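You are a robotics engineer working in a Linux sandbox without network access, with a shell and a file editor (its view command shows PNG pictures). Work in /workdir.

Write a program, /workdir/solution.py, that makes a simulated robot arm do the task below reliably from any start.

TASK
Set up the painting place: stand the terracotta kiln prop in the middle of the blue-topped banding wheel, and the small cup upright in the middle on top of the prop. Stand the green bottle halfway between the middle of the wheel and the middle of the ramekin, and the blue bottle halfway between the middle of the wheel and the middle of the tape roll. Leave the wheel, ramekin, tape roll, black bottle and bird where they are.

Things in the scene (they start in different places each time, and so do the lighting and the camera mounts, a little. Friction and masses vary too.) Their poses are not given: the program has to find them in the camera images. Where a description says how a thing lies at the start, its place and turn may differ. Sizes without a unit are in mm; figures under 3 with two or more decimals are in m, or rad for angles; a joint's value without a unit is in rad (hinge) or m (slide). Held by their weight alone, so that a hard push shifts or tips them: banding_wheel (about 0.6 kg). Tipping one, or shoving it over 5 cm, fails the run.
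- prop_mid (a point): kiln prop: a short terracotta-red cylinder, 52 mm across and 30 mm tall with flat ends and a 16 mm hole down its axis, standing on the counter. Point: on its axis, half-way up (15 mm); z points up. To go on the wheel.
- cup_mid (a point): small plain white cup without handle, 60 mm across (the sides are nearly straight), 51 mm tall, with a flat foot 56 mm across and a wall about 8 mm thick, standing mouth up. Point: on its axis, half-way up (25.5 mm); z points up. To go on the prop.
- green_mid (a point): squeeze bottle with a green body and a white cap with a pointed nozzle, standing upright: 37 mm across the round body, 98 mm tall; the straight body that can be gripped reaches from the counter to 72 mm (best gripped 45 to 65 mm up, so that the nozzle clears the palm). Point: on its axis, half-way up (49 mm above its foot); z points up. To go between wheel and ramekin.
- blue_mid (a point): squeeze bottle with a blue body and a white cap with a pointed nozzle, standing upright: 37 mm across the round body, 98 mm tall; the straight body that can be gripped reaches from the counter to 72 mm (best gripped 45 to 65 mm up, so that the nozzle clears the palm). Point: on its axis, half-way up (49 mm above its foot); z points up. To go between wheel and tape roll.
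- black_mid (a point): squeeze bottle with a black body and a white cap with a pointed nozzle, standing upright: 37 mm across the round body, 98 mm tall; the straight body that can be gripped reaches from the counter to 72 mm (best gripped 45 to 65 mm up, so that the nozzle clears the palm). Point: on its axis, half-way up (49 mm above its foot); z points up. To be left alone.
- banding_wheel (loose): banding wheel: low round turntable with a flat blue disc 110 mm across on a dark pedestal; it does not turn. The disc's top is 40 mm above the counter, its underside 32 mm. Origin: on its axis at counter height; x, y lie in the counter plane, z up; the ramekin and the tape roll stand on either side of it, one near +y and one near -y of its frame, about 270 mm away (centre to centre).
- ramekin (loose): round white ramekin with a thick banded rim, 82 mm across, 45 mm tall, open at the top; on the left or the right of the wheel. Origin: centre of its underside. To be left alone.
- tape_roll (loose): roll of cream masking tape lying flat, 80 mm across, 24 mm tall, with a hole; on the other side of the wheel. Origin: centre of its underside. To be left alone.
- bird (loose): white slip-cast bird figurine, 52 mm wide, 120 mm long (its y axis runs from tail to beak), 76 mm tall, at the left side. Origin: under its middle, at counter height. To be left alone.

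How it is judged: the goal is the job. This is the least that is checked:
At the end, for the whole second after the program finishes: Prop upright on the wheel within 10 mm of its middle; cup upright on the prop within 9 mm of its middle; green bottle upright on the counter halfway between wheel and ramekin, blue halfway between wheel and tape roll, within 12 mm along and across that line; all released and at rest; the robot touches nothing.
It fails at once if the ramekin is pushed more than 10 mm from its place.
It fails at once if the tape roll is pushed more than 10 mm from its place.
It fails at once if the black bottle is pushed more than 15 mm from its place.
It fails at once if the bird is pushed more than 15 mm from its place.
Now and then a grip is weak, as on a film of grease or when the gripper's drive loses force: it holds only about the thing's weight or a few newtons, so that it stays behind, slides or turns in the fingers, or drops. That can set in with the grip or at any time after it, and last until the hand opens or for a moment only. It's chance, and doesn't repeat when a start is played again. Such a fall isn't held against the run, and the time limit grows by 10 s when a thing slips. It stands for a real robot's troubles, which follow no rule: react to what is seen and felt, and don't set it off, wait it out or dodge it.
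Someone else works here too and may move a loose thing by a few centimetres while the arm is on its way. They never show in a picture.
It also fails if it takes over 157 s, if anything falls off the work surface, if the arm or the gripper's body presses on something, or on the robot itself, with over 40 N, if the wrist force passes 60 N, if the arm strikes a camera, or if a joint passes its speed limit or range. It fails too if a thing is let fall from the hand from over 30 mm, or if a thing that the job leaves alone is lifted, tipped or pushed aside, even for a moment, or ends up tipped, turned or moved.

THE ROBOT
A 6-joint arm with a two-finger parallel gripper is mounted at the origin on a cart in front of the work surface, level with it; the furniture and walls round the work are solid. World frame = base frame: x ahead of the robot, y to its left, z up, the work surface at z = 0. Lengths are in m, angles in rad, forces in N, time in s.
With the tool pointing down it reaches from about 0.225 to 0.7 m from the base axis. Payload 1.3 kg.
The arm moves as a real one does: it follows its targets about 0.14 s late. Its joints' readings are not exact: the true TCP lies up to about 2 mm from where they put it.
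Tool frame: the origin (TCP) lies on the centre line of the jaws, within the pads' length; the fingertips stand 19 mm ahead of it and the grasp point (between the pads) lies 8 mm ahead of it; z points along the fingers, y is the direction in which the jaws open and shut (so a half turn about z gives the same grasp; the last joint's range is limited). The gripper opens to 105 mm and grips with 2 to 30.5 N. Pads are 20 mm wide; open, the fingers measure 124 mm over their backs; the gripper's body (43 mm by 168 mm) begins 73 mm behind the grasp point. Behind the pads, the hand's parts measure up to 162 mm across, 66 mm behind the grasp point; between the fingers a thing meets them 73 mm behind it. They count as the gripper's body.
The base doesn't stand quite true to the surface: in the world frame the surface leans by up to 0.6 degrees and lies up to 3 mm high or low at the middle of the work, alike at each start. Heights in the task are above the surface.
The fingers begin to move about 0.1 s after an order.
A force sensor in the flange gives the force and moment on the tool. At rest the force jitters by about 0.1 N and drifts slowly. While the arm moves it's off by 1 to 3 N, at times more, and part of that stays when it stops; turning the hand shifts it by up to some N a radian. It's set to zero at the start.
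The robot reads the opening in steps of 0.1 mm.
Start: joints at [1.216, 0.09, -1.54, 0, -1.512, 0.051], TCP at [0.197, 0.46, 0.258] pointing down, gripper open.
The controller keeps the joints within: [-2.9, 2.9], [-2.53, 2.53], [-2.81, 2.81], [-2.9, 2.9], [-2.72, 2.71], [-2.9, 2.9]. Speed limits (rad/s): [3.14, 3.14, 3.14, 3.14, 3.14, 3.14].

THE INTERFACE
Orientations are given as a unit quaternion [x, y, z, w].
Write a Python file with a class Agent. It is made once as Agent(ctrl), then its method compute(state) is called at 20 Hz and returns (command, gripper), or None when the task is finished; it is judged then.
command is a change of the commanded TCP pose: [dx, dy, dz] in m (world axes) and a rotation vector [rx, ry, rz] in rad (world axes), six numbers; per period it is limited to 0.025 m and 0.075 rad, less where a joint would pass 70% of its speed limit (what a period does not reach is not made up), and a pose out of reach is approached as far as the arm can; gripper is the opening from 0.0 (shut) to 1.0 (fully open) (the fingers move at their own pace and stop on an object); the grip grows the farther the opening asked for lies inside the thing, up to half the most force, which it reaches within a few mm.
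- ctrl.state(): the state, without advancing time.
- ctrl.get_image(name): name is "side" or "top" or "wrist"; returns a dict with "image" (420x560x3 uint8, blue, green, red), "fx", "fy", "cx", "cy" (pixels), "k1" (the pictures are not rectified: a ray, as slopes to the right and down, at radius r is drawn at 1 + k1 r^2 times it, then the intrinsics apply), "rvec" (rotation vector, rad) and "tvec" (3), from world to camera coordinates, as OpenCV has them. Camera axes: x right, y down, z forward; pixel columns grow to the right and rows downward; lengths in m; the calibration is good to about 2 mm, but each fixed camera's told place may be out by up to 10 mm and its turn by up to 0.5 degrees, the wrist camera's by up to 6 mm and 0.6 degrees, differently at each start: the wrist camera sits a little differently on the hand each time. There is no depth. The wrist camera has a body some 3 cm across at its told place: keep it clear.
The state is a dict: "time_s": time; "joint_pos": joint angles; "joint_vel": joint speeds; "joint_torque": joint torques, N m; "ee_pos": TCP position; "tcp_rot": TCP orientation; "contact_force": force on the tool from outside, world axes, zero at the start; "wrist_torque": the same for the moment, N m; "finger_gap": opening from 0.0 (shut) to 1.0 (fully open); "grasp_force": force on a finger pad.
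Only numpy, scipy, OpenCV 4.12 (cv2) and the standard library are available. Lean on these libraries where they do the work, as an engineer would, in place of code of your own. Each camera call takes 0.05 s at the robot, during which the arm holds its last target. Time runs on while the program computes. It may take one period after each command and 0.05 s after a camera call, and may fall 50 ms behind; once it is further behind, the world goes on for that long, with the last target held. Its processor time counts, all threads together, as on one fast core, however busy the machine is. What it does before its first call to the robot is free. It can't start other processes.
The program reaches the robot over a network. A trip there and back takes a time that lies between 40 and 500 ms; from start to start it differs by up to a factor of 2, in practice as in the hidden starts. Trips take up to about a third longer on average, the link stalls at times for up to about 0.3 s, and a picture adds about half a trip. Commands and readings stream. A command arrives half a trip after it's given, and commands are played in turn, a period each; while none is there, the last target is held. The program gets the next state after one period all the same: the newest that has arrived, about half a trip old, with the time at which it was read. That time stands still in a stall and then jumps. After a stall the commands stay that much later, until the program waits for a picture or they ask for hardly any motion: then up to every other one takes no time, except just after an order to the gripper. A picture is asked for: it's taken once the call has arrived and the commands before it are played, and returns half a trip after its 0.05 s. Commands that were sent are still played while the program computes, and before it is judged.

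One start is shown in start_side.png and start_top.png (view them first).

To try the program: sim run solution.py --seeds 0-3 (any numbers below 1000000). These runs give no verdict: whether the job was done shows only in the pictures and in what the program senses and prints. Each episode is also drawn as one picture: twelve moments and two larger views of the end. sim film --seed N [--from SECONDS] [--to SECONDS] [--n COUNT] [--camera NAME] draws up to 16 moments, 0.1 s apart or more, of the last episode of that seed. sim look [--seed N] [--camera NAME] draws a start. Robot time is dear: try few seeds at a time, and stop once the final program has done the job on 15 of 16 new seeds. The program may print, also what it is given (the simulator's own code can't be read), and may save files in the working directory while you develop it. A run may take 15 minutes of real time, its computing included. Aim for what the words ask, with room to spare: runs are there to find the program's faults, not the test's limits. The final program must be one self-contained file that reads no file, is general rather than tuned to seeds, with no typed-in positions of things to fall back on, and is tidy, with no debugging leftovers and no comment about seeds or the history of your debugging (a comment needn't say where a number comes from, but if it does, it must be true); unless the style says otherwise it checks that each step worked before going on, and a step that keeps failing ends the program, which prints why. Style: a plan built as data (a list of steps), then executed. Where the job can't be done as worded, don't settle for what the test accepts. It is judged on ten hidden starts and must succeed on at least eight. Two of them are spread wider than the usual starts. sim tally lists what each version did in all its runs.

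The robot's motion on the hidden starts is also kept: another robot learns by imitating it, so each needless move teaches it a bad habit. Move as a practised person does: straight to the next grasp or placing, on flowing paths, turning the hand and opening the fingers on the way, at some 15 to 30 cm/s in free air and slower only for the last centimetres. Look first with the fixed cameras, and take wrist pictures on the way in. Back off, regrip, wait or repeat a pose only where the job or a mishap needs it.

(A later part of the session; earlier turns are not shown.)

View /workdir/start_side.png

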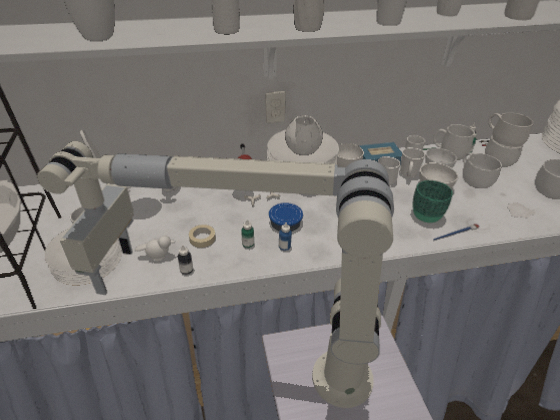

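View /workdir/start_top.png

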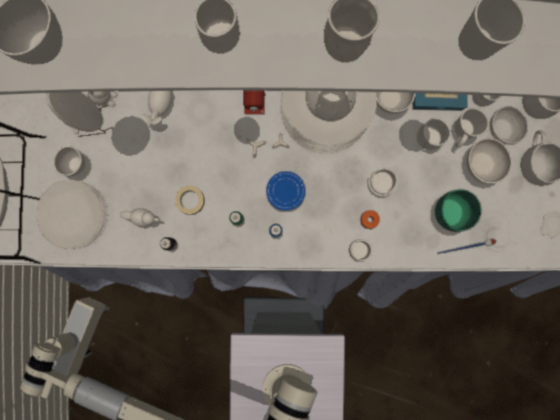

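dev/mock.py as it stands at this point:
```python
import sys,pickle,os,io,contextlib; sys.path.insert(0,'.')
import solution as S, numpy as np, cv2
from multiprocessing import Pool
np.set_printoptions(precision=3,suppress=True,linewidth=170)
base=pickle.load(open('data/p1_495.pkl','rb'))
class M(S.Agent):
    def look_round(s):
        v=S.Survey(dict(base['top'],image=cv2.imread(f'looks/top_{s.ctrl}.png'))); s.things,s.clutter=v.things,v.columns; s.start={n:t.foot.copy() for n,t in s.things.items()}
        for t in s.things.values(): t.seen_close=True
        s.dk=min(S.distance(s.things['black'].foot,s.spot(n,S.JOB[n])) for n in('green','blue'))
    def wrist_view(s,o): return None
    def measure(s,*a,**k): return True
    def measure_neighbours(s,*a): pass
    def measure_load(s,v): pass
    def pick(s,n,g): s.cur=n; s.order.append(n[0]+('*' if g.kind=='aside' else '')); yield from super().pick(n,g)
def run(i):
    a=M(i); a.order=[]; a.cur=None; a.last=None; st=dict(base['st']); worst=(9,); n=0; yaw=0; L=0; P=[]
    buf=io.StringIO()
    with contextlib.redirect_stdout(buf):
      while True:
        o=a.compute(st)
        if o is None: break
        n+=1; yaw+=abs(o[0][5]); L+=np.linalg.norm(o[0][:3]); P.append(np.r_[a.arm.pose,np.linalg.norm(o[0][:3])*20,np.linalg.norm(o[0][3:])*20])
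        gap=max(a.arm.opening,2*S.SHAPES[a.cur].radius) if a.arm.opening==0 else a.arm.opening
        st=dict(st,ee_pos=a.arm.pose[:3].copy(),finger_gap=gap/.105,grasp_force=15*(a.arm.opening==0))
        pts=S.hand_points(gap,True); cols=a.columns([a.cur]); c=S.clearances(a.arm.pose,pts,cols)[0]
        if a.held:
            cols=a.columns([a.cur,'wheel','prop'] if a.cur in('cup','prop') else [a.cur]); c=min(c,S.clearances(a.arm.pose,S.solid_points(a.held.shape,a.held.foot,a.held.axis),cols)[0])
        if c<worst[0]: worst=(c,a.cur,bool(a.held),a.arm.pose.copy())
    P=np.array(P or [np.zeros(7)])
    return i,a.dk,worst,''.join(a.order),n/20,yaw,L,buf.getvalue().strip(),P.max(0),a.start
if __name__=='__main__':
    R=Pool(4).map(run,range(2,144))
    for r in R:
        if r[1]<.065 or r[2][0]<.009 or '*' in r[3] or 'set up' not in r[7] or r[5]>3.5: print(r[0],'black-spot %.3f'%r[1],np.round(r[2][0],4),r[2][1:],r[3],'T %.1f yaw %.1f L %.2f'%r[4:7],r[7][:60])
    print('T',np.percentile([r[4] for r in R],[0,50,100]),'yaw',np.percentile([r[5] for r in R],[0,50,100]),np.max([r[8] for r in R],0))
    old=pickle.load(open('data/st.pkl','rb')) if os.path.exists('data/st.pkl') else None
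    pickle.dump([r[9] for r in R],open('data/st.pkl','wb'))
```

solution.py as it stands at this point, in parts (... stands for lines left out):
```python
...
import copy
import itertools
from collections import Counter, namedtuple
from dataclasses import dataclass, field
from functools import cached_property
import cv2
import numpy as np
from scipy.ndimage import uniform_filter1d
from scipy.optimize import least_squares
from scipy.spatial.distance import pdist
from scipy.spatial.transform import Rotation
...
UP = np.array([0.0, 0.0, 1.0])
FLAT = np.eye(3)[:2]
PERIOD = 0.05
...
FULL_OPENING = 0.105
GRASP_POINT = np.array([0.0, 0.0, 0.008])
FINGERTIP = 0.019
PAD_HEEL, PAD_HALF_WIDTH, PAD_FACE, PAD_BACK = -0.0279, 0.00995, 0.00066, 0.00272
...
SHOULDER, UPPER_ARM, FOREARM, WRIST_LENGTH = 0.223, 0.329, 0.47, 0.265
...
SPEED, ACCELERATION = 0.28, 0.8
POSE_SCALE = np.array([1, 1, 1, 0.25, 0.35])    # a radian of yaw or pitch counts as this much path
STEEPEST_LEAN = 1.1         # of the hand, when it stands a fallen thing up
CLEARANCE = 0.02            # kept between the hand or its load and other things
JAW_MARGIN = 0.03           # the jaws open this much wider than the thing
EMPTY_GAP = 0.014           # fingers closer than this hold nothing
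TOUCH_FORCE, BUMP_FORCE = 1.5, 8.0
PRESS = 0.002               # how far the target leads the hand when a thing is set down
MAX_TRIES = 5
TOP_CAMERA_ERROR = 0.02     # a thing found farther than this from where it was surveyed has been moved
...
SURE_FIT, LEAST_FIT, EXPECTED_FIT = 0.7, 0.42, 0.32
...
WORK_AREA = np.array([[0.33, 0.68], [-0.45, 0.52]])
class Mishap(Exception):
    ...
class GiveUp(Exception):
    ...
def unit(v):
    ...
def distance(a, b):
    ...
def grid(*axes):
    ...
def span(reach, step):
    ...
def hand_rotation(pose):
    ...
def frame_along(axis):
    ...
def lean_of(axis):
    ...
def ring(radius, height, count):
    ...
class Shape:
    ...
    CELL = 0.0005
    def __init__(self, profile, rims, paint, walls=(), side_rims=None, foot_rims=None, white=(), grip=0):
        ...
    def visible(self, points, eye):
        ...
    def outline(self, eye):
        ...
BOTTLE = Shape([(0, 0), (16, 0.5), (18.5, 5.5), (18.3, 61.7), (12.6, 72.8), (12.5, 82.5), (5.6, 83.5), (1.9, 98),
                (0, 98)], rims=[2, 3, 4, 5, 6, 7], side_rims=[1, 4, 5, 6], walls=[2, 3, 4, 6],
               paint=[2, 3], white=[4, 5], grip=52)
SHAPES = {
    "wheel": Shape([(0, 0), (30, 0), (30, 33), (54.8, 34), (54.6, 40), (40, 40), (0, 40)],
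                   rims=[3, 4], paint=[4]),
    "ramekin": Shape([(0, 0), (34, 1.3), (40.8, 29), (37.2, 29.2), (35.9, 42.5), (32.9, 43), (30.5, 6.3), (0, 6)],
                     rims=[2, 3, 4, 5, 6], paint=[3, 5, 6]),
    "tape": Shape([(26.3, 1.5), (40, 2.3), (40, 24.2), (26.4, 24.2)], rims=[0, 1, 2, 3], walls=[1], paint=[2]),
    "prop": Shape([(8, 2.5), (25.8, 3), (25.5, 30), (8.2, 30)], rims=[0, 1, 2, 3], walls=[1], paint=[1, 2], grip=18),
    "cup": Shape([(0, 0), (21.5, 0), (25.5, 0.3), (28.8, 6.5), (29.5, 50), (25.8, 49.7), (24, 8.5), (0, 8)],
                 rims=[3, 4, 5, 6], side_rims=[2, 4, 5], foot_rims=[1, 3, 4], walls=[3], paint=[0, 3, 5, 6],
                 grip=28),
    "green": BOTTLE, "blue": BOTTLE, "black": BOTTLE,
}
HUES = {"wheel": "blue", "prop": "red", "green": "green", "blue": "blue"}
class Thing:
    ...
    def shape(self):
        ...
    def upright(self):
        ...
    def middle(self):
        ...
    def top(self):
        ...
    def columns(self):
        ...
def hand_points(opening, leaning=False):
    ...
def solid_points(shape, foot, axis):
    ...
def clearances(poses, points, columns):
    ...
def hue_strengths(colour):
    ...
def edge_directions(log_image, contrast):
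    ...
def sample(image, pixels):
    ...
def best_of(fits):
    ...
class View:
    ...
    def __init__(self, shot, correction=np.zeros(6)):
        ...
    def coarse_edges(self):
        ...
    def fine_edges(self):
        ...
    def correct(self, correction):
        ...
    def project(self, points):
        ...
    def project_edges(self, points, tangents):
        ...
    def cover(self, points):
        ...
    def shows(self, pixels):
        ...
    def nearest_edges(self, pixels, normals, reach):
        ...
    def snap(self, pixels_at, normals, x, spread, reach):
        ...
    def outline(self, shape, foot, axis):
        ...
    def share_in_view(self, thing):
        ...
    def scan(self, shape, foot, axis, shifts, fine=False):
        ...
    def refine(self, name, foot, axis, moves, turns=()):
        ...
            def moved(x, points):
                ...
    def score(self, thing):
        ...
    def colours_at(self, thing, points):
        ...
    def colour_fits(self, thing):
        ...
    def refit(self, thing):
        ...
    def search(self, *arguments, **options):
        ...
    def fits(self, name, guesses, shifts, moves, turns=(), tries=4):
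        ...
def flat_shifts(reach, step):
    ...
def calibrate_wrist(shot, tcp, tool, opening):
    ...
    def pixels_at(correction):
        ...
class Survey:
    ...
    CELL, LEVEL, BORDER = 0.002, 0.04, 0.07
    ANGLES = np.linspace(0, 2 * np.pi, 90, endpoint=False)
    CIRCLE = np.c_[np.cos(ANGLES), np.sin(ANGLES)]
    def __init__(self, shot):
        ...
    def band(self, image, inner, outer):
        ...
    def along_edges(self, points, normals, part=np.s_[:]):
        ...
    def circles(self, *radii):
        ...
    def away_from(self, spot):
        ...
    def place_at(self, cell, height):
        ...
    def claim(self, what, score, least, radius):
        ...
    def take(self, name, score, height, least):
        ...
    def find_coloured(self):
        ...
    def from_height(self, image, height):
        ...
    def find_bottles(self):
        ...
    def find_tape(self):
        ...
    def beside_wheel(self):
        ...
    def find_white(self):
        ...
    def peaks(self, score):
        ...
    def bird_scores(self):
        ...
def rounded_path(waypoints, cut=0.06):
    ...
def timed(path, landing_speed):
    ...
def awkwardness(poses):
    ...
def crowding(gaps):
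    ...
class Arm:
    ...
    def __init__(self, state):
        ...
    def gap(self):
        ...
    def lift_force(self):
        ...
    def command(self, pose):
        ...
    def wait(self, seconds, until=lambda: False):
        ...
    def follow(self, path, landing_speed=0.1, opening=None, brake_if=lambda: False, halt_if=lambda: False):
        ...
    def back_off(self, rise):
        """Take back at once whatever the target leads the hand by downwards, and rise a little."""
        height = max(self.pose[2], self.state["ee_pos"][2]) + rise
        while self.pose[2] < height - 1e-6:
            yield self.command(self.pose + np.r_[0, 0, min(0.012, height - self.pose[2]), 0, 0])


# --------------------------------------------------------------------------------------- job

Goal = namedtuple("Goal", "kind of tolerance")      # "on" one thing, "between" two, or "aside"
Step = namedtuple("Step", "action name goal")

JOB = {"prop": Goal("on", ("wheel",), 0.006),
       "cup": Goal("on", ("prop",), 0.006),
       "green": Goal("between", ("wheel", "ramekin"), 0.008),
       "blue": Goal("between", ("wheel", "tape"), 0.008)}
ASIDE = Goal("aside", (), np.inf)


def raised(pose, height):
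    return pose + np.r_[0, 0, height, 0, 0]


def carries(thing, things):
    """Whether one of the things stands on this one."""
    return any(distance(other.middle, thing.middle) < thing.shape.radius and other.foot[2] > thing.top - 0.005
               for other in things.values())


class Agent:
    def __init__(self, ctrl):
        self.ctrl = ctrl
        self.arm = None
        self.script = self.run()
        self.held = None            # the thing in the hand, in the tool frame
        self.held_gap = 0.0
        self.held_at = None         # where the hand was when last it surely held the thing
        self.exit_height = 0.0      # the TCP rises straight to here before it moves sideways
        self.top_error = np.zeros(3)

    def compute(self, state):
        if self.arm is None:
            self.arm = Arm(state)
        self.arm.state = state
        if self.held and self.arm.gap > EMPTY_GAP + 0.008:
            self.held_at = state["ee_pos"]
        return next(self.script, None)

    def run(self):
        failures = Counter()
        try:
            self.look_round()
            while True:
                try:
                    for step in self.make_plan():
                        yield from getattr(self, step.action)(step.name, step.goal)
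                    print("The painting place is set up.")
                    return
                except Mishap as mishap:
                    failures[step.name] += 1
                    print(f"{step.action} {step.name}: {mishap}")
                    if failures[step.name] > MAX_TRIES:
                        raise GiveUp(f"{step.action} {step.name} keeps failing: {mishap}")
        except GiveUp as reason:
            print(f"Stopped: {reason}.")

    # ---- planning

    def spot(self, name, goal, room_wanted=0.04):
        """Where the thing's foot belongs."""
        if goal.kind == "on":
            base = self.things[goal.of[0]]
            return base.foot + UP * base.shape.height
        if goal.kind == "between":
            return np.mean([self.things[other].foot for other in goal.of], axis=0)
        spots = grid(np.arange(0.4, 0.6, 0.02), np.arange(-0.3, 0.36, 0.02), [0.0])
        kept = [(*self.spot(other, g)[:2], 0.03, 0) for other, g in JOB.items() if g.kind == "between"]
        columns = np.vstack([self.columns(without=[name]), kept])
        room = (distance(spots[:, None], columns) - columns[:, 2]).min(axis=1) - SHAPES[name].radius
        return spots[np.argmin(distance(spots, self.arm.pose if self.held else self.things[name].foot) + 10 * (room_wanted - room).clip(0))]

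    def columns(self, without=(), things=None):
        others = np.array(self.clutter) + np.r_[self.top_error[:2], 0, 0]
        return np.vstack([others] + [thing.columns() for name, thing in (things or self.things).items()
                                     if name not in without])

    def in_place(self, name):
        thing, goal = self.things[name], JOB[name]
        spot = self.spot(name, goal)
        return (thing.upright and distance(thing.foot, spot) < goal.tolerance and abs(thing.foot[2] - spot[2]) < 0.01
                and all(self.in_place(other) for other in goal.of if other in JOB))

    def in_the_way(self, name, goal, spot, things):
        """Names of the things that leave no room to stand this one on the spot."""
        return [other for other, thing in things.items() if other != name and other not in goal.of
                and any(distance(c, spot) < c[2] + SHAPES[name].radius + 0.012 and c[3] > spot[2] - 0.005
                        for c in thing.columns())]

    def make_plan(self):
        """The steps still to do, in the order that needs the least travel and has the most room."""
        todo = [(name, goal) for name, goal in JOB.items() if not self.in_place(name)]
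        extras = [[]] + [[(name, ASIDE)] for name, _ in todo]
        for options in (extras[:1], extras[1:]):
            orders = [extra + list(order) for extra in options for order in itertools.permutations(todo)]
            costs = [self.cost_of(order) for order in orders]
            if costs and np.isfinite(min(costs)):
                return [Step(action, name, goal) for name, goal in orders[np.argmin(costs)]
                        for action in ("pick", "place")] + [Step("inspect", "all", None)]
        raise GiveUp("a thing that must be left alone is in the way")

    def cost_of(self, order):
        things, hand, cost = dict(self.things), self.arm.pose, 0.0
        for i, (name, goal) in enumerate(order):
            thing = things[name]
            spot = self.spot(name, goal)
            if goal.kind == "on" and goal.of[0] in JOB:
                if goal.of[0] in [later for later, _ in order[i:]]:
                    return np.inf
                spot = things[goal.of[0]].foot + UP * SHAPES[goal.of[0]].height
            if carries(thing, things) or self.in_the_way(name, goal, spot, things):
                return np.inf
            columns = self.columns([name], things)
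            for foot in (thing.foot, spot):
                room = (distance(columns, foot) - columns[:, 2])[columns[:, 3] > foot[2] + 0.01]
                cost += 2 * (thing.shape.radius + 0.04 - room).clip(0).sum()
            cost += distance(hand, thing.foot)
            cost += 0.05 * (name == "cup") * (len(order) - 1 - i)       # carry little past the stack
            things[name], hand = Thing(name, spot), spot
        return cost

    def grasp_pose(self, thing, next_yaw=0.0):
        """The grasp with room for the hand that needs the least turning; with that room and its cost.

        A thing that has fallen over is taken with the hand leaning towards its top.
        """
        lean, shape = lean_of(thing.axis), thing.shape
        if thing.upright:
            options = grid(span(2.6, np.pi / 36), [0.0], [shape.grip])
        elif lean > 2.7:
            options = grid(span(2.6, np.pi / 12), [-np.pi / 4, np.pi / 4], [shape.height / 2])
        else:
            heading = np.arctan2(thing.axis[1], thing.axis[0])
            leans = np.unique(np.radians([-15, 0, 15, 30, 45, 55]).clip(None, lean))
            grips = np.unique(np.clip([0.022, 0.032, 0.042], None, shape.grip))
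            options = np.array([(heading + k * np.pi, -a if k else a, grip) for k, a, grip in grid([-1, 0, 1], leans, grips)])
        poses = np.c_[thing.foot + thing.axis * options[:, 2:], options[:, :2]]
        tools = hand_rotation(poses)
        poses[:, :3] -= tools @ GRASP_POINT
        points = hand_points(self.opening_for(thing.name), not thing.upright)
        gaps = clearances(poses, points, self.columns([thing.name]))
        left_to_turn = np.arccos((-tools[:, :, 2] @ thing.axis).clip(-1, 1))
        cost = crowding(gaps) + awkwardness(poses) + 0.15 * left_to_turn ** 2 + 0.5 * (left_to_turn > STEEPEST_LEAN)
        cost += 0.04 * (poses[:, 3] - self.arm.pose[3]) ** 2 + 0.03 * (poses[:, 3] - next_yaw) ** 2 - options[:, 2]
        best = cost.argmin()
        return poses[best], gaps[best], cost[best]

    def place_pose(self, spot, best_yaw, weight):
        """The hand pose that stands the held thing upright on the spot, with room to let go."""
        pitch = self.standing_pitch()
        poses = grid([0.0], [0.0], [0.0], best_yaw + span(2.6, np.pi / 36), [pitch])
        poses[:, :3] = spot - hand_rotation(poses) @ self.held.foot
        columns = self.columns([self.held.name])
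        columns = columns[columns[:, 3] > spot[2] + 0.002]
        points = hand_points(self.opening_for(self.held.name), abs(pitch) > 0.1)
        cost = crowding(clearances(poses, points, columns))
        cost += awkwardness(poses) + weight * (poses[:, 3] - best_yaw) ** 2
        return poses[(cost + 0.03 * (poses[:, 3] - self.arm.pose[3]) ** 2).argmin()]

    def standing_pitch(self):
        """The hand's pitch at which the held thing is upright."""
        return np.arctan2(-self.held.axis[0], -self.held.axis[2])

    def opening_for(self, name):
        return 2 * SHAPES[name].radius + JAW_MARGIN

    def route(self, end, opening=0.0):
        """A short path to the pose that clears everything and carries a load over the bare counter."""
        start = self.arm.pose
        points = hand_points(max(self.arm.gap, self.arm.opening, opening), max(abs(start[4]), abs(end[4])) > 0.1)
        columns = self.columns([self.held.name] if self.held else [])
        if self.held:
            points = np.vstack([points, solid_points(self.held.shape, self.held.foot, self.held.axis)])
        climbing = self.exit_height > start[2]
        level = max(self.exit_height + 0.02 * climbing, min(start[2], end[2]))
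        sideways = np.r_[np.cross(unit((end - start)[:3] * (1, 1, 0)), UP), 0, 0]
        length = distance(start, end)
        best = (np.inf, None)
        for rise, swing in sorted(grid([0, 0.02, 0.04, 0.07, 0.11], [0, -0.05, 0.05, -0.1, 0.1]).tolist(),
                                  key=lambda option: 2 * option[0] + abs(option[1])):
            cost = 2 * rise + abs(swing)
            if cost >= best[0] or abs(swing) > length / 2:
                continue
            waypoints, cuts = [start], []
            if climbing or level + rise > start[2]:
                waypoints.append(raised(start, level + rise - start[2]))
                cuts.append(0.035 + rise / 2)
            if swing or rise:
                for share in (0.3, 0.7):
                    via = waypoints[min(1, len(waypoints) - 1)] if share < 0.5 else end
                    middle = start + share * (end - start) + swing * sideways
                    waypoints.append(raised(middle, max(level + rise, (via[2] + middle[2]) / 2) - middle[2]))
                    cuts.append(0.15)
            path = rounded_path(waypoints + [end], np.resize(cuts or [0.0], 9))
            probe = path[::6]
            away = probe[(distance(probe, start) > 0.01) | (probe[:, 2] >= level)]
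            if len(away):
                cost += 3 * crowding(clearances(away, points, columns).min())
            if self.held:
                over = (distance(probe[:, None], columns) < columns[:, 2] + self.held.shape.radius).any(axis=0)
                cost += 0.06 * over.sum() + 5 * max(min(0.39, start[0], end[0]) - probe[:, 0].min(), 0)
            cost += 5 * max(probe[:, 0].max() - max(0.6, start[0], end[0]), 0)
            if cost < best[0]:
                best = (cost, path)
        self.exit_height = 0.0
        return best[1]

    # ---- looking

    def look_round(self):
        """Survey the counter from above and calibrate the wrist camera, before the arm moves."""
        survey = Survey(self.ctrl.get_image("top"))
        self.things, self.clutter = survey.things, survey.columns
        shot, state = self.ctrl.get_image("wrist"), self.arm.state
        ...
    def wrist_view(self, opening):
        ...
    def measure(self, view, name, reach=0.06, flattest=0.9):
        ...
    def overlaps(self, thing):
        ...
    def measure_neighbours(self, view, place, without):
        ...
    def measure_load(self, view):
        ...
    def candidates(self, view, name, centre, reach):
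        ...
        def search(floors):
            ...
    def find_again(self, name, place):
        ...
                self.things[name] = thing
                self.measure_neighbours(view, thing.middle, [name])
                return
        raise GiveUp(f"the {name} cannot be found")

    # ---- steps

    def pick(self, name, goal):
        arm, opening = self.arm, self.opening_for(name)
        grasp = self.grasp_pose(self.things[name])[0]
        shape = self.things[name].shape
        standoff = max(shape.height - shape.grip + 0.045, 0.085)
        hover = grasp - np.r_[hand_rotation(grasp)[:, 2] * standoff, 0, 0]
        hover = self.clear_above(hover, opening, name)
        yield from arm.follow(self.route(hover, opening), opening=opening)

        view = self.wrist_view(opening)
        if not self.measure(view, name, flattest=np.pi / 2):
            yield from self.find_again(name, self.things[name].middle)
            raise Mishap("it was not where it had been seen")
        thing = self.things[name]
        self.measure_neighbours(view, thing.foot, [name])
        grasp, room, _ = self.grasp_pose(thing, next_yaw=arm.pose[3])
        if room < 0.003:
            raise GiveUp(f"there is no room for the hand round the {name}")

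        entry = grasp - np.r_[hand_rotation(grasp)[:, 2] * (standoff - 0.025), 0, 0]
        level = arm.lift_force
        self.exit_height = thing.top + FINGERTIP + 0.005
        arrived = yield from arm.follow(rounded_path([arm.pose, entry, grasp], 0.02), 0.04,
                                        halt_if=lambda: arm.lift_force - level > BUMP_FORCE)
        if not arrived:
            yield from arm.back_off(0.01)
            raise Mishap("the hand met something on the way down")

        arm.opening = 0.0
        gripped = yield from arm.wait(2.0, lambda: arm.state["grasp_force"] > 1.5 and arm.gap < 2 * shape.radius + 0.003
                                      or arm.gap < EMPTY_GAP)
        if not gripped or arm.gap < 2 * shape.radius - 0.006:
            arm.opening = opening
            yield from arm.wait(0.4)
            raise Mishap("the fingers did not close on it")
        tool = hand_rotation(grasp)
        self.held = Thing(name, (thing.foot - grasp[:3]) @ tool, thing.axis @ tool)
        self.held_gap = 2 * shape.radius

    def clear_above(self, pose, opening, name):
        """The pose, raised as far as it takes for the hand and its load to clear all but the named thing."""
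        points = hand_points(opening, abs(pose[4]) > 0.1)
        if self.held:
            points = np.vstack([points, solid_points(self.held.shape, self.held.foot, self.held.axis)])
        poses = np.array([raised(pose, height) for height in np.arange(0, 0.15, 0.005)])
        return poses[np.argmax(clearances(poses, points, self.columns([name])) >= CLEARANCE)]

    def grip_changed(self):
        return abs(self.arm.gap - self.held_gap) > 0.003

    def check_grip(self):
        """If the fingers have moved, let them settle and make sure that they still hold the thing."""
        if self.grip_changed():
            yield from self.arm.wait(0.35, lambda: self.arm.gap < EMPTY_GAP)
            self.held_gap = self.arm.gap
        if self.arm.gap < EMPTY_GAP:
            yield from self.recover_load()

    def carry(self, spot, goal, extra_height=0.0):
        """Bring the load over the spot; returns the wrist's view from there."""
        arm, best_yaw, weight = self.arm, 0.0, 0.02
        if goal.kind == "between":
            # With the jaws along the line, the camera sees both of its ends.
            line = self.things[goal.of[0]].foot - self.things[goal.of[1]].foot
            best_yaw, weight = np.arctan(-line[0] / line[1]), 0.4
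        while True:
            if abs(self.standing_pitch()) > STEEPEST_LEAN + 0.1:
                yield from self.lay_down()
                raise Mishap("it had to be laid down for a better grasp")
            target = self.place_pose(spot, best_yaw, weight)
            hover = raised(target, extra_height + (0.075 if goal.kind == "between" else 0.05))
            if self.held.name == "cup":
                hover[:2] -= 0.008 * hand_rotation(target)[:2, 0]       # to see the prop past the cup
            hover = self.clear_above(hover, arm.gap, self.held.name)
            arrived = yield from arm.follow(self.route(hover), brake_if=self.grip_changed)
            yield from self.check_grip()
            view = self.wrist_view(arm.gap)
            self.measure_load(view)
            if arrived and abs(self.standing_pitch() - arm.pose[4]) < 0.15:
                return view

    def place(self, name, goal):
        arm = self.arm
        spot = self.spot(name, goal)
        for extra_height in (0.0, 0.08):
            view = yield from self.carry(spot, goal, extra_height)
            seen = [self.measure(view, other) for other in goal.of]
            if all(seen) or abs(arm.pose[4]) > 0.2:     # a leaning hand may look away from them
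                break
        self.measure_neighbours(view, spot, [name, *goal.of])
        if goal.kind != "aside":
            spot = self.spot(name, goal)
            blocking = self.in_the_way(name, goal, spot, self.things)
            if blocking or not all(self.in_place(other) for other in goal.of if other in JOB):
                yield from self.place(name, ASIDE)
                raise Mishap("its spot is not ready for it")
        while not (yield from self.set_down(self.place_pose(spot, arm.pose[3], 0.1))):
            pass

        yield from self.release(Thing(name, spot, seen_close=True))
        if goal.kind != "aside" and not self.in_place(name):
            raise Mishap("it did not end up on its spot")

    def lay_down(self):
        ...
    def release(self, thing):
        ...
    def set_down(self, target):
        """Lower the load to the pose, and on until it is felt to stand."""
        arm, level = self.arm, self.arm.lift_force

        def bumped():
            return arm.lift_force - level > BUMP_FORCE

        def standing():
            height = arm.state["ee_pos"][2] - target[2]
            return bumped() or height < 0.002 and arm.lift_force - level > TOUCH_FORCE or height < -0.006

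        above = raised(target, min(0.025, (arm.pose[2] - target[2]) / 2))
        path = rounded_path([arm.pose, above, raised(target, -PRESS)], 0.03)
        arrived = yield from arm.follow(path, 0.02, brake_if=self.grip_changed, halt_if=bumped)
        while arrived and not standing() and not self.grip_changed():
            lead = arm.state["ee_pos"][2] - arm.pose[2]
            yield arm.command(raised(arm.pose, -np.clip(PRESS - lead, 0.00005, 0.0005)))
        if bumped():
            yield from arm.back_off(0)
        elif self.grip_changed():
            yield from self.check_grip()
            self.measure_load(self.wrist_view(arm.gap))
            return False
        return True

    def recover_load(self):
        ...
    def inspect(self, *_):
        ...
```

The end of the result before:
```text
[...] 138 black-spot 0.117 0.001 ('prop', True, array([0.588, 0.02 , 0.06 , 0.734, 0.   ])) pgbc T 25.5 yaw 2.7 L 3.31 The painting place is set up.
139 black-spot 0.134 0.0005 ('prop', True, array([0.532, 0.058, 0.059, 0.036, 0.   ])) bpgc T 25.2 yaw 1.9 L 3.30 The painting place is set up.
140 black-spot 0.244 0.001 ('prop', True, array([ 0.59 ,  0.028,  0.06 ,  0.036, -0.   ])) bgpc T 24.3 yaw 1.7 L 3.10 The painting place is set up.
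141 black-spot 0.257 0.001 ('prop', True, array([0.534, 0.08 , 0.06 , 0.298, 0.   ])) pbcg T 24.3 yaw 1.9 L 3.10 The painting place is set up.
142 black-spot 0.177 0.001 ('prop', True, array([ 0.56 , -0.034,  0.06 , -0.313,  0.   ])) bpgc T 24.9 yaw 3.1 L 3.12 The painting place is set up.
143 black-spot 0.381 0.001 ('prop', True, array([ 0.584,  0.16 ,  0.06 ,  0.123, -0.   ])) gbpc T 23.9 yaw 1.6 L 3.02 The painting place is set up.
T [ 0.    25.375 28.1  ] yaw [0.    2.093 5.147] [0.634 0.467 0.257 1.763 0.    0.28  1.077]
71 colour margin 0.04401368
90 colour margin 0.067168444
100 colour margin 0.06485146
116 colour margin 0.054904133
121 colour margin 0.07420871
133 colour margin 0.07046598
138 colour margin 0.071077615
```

```bash
cd /workdir; python3 - <<'E'
s=open('solution.py').read()
def rep(a,b):
    global s
    assert s.count(a)==1,a
    s=s.replace(a,b)
def between(a,b,new):
    global s
    i=s.index(a); j=s.index(b,i); s=s[:i]+new+s[j:]
rep("ASIDE = Goal(\"aside\", (), np.inf)\n","""ASIDE = Goal("aside", (), np.inf)

# Where the black bottle crowds a bottle's spot: the gap kept to it, and the most that is given way.
BOTTLE_GAP, MOST_GIVEN = 0.004, 0.01
""")
between("    def spot(","    def columns(self, without",'''    def halfway(self, goal):
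        return np.mean([self.things[other].foot for other in goal.of], axis=0)

    def spot(self, name, goal, room_wanted=0.04):
        """Where the thing's foot belongs."""
        if goal.kind == "on":
            base = self.things[goal.of[0]]
            return base.foot + UP * base.shape.height
        if goal.kind == "between":
            spot, black = self.halfway(goal), self.things["black"].foot
            lacking = 2 * BOTTLE.radius + BOTTLE_GAP - distance(spot, black)
            return spot + unit(spot - black) * np.clip(lacking, 0, MOST_GIVEN)
        spots = grid(np.arange(0.4, 0.6, 0.02), np.arange(-0.3, 0.36, 0.02), [0.0])
        kept = [(*self.halfway(g)[:2], 0.03, 0) for g in JOB.values() if g.kind == "between"]
        columns = np.vstack([self.columns(without=[name]), kept])
        room = (distance(spots[:, None], columns) - columns[:, 2]).min(axis=1) - SHAPES[name].radius
        here = self.arm.pose if self.held else self.things[name].foot
        return spots[np.argmin(distance(spots, here) + 10 * (room_wanted - room).clip(0))]

''')
between("    def in_the_way","    def make_plan",'''    def in_the_way(self, name, goal, spot, things):
        """Whether another of the things to be moved leaves no room to stand this one on the spot."""
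        columns = [c for other in JOB if other != name and other not in goal.of for c in things[other].columns()]
        return any(distance(c, spot) < c[2] + SHAPES[name].radius + 0.012 and c[3] > spot[2] - 0.005 for c in columns)

''')
rep('raise GiveUp("a thing that must be left alone is in the way")','raise GiveUp("the things block each other in every order")')
rep('''    # ---- looking
''','''    def descent(self, target, back, least):
        """A path that lines up with the target, `least` or more along `back` from it, and goes straight in."""
        start, leaning = self.arm.pose, abs(target[4]) > 0.1
        points = self.moving_points(self.opening_for(self.held.name) if self.held else self.arm.opening, leaning)
        columns = self.columns([self.held.name] if self.held else [])
        columns = columns[columns[:, 3] > (target[:3] + points @ hand_rotation(target).T)[:, 2].min() + 0.003]
        wanted = min(CLEARANCE / 2, clearances(target, points, columns)[0] - 0.0005)
        farthest = max((start - target)[:3] @ back, 0)
        for offset in np.linspace(min(least, farthest / 2), farthest, 6):
            path = rounded_path([start, target + np.r_[back * offset, 0, 0], target], 0.02)
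            if clearances(path[::3], points, columns).min() >= wanted:
                break
        return path

    def moving_points(self, opening, leaning):
        """Points over the hand and its load, in the tool frame."""
        load = [solid_points(self.held.shape, self.held.foot, self.held.axis)] if self.held else []
        return np.vstack([hand_points(opening, leaning)] + load)

    def clear_above(self, pose, opening, name):
        """The pose, raised as far as it takes for the hand and its load to clear all but the named thing."""
        poses = np.array([raised(pose, height) for height in np.arange(0, 0.15, 0.005)])
        gaps = clearances(poses, self.moving_points(opening, abs(pose[4]) > 0.1), self.columns([name]))
        return poses[np.argmax(gaps >= CLEARANCE)]

    # ---- looking
''')
i=s.rindex("    def clear_above"); j=s.index("    def grip_changed"); s=s[:i]+s[j:]
between("        points = hand_points(max(self.arm.gap","        climbing =",'''        opening = max(self.arm.gap, self.arm.opening, opening)
        points = self.moving_points(opening, max(abs(start[4]), abs(end[4])) > 0.1)
        columns = self.columns([self.held.name] if self.held else [])
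''')
rep("        entry = grasp - np.r_[hand_rotation(grasp)[:, 2] * (standoff - 0.025), 0, 0]\n","        path = self.descent(grasp, -hand_rotation(grasp)[:, 2], standoff)\n")
rep('''arm.follow(rounded_path([arm.pose, entry, grasp], 0.02), 0.04,
                                        halt_if=''','''arm.follow(path, 0.04, halt_if=''')
between("        above = raised(target, min(0.025","        arrived = yield from arm.follow(path, 0.02",'''        path = self.descent(raised(target, -PRESS), UP, 0.025)
''')
between("    def carry(","        while not (yield from self.set_down(self.place_pose",'''    def carry(self, spot, goal, height, setback):
        """Bring the load to that height over the spot, short of it by `setback`; returns the view from there."""
        arm, best_yaw, weight = self.arm, 0.0, 0.02
        if goal.kind == "between":
            # With the jaws along the line, the camera sees both of its ends.
            line = self.things[goal.of[0]].foot - self.things[goal.of[1]].foot
            best_yaw, weight = np.arctan(-line[0] / line[1]), 0.4
        while True:
            if abs(self.standing_pitch()) > STEEPEST_LEAN + 0.1:
                yield from self.lay_down()
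                raise Mishap("it had to be laid down for a better grasp")
            hover = raised(self.place_pose(spot, best_yaw, weight), height)
            if goal.kind == "between" and abs(hover[4]) < 0.2:
                hover[3] = np.clip(hover[3], best_yaw - 0.3, best_yaw + 0.3)
            hover[:2] -= setback * hand_rotation(hover)[:2, 0]
            hover = self.clear_above(hover, arm.gap, self.held.name)
            arrived = yield from arm.follow(self.route(hover), brake_if=self.grip_changed)
            yield from self.check_grip()
            view = self.wrist_view(arm.gap)
            self.measure_load(view)
            if arrived and abs(self.standing_pitch() - arm.pose[4]) < 0.15:
                return view

    def place(self, name, goal):
        arm, spot = self.arm, self.spot(name, goal)
        crowded = goal.kind == "between" and distance(spot, self.things["black"].foot) < 0.06
        needed = goal.of + ("black",) * crowded
        # The hand stops short where its load would hide what must be seen; if that fails, it looks from higher up.
        height = 0.075 if goal.kind == "between" else 0.05
        for look in ((height, 0.05 if crowded else 0.008 * (name == "cup")), (height + 0.07, 0.05)):
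            view = yield from self.carry(spot, goal, *look)
            seen = [self.measure(view, other) for other in needed]
            if all(seen) or abs(arm.pose[4]) > 0.2:     # a leaning hand may look away from them
                break
        self.measure_neighbours(view, spot, [name, *needed])
        if goal.kind != "aside":
            spot = self.spot(name, goal)
            if distance(spot, self.things["black"].foot) < 2 * BOTTLE.radius + BOTTLE_GAP / 2:
                yield from self.place(name, ASIDE)
                raise GiveUp(f"the black bottle stands where the {name} one belongs")
            ready = all(self.in_place(other) for other in goal.of if other in JOB)
            if not ready or self.in_the_way(name, goal, spot, self.things):
                yield from self.place(name, ASIDE)
                raise Mishap("its spot is not ready for it")
        if crowded and distance(spot, self.halfway(goal)) > 0.001:
            print(f"To clear the black bottle, the {name} one stands "
                  f"{1000 * distance(spot, self.halfway(goal)):.0f} mm from halfway.")
''')
open('solution.py','w').write(s)
s=open('dev/mock.py').read()
s=s.replace("grasp_force=15*(a.arm.opening==0))","grasp_force=15*(a.arm.opening==0),contact_force=np.array([0,0,2.*(a.held is not None and a.last is not None and a.arm.pose[2]<a.last)]))")
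s=s.replace("    def pick(s","    def set_down(s,t): s.last=t[2]; r=yield from super().set_down(t); s.last=None; return r\n    def pick(s")
s=s.replace("cols=a.columns([a.cur]); c=","cols=a.columns([a.cur]+(['wheel'] if a.cur=='prop' and S.distance(a.arm.pose,a.things['wheel'].foot)<.002 else [])); c=")
s=s.replace("S.spot","S.spot").replace("s.spot(n,S.JOB[n])","s.halfway(S.JOB[n])").replace("r[2][0]<.009","r[2][0]<.012").replace("r[5]>3.5","r[5]>4")
open('dev/mock.py','w').write(s)
E
OMP_NUM_THREADS=1 python3 dev/mock.py
```

```text
multiprocessing.pool.RemoteTraceback: 
"""
Traceback (most recent call last):
  File "/workdir/dev/mock.py", line 22, in run
    o=a.compute(st)
  File "/workdir/solution.py", line 767, in compute
    return next(self.script, None)
  File "/workdir/solution.py", line 776, in run
    yield from getattr(self, step.action)(step.name, step.goal)
  File "/workdir/solution.py", line 1199, in place
    needed = goal.of + ("black",) * crowded
                       ~~~~~~~~~~~^~~~~~~~~
TypeError: can't multiply sequence by non-int of type 'numpy.bool'
"""

The above exception was the direct cause of the following exception:

Traceback (most recent call last):
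  File "/workdir/dev/mock.py", line 34, in <module>
    R=Pool(4).map(run,range(2,144))
TypeError: can't multiply sequence by non-int of type 'numpy.bool'
```

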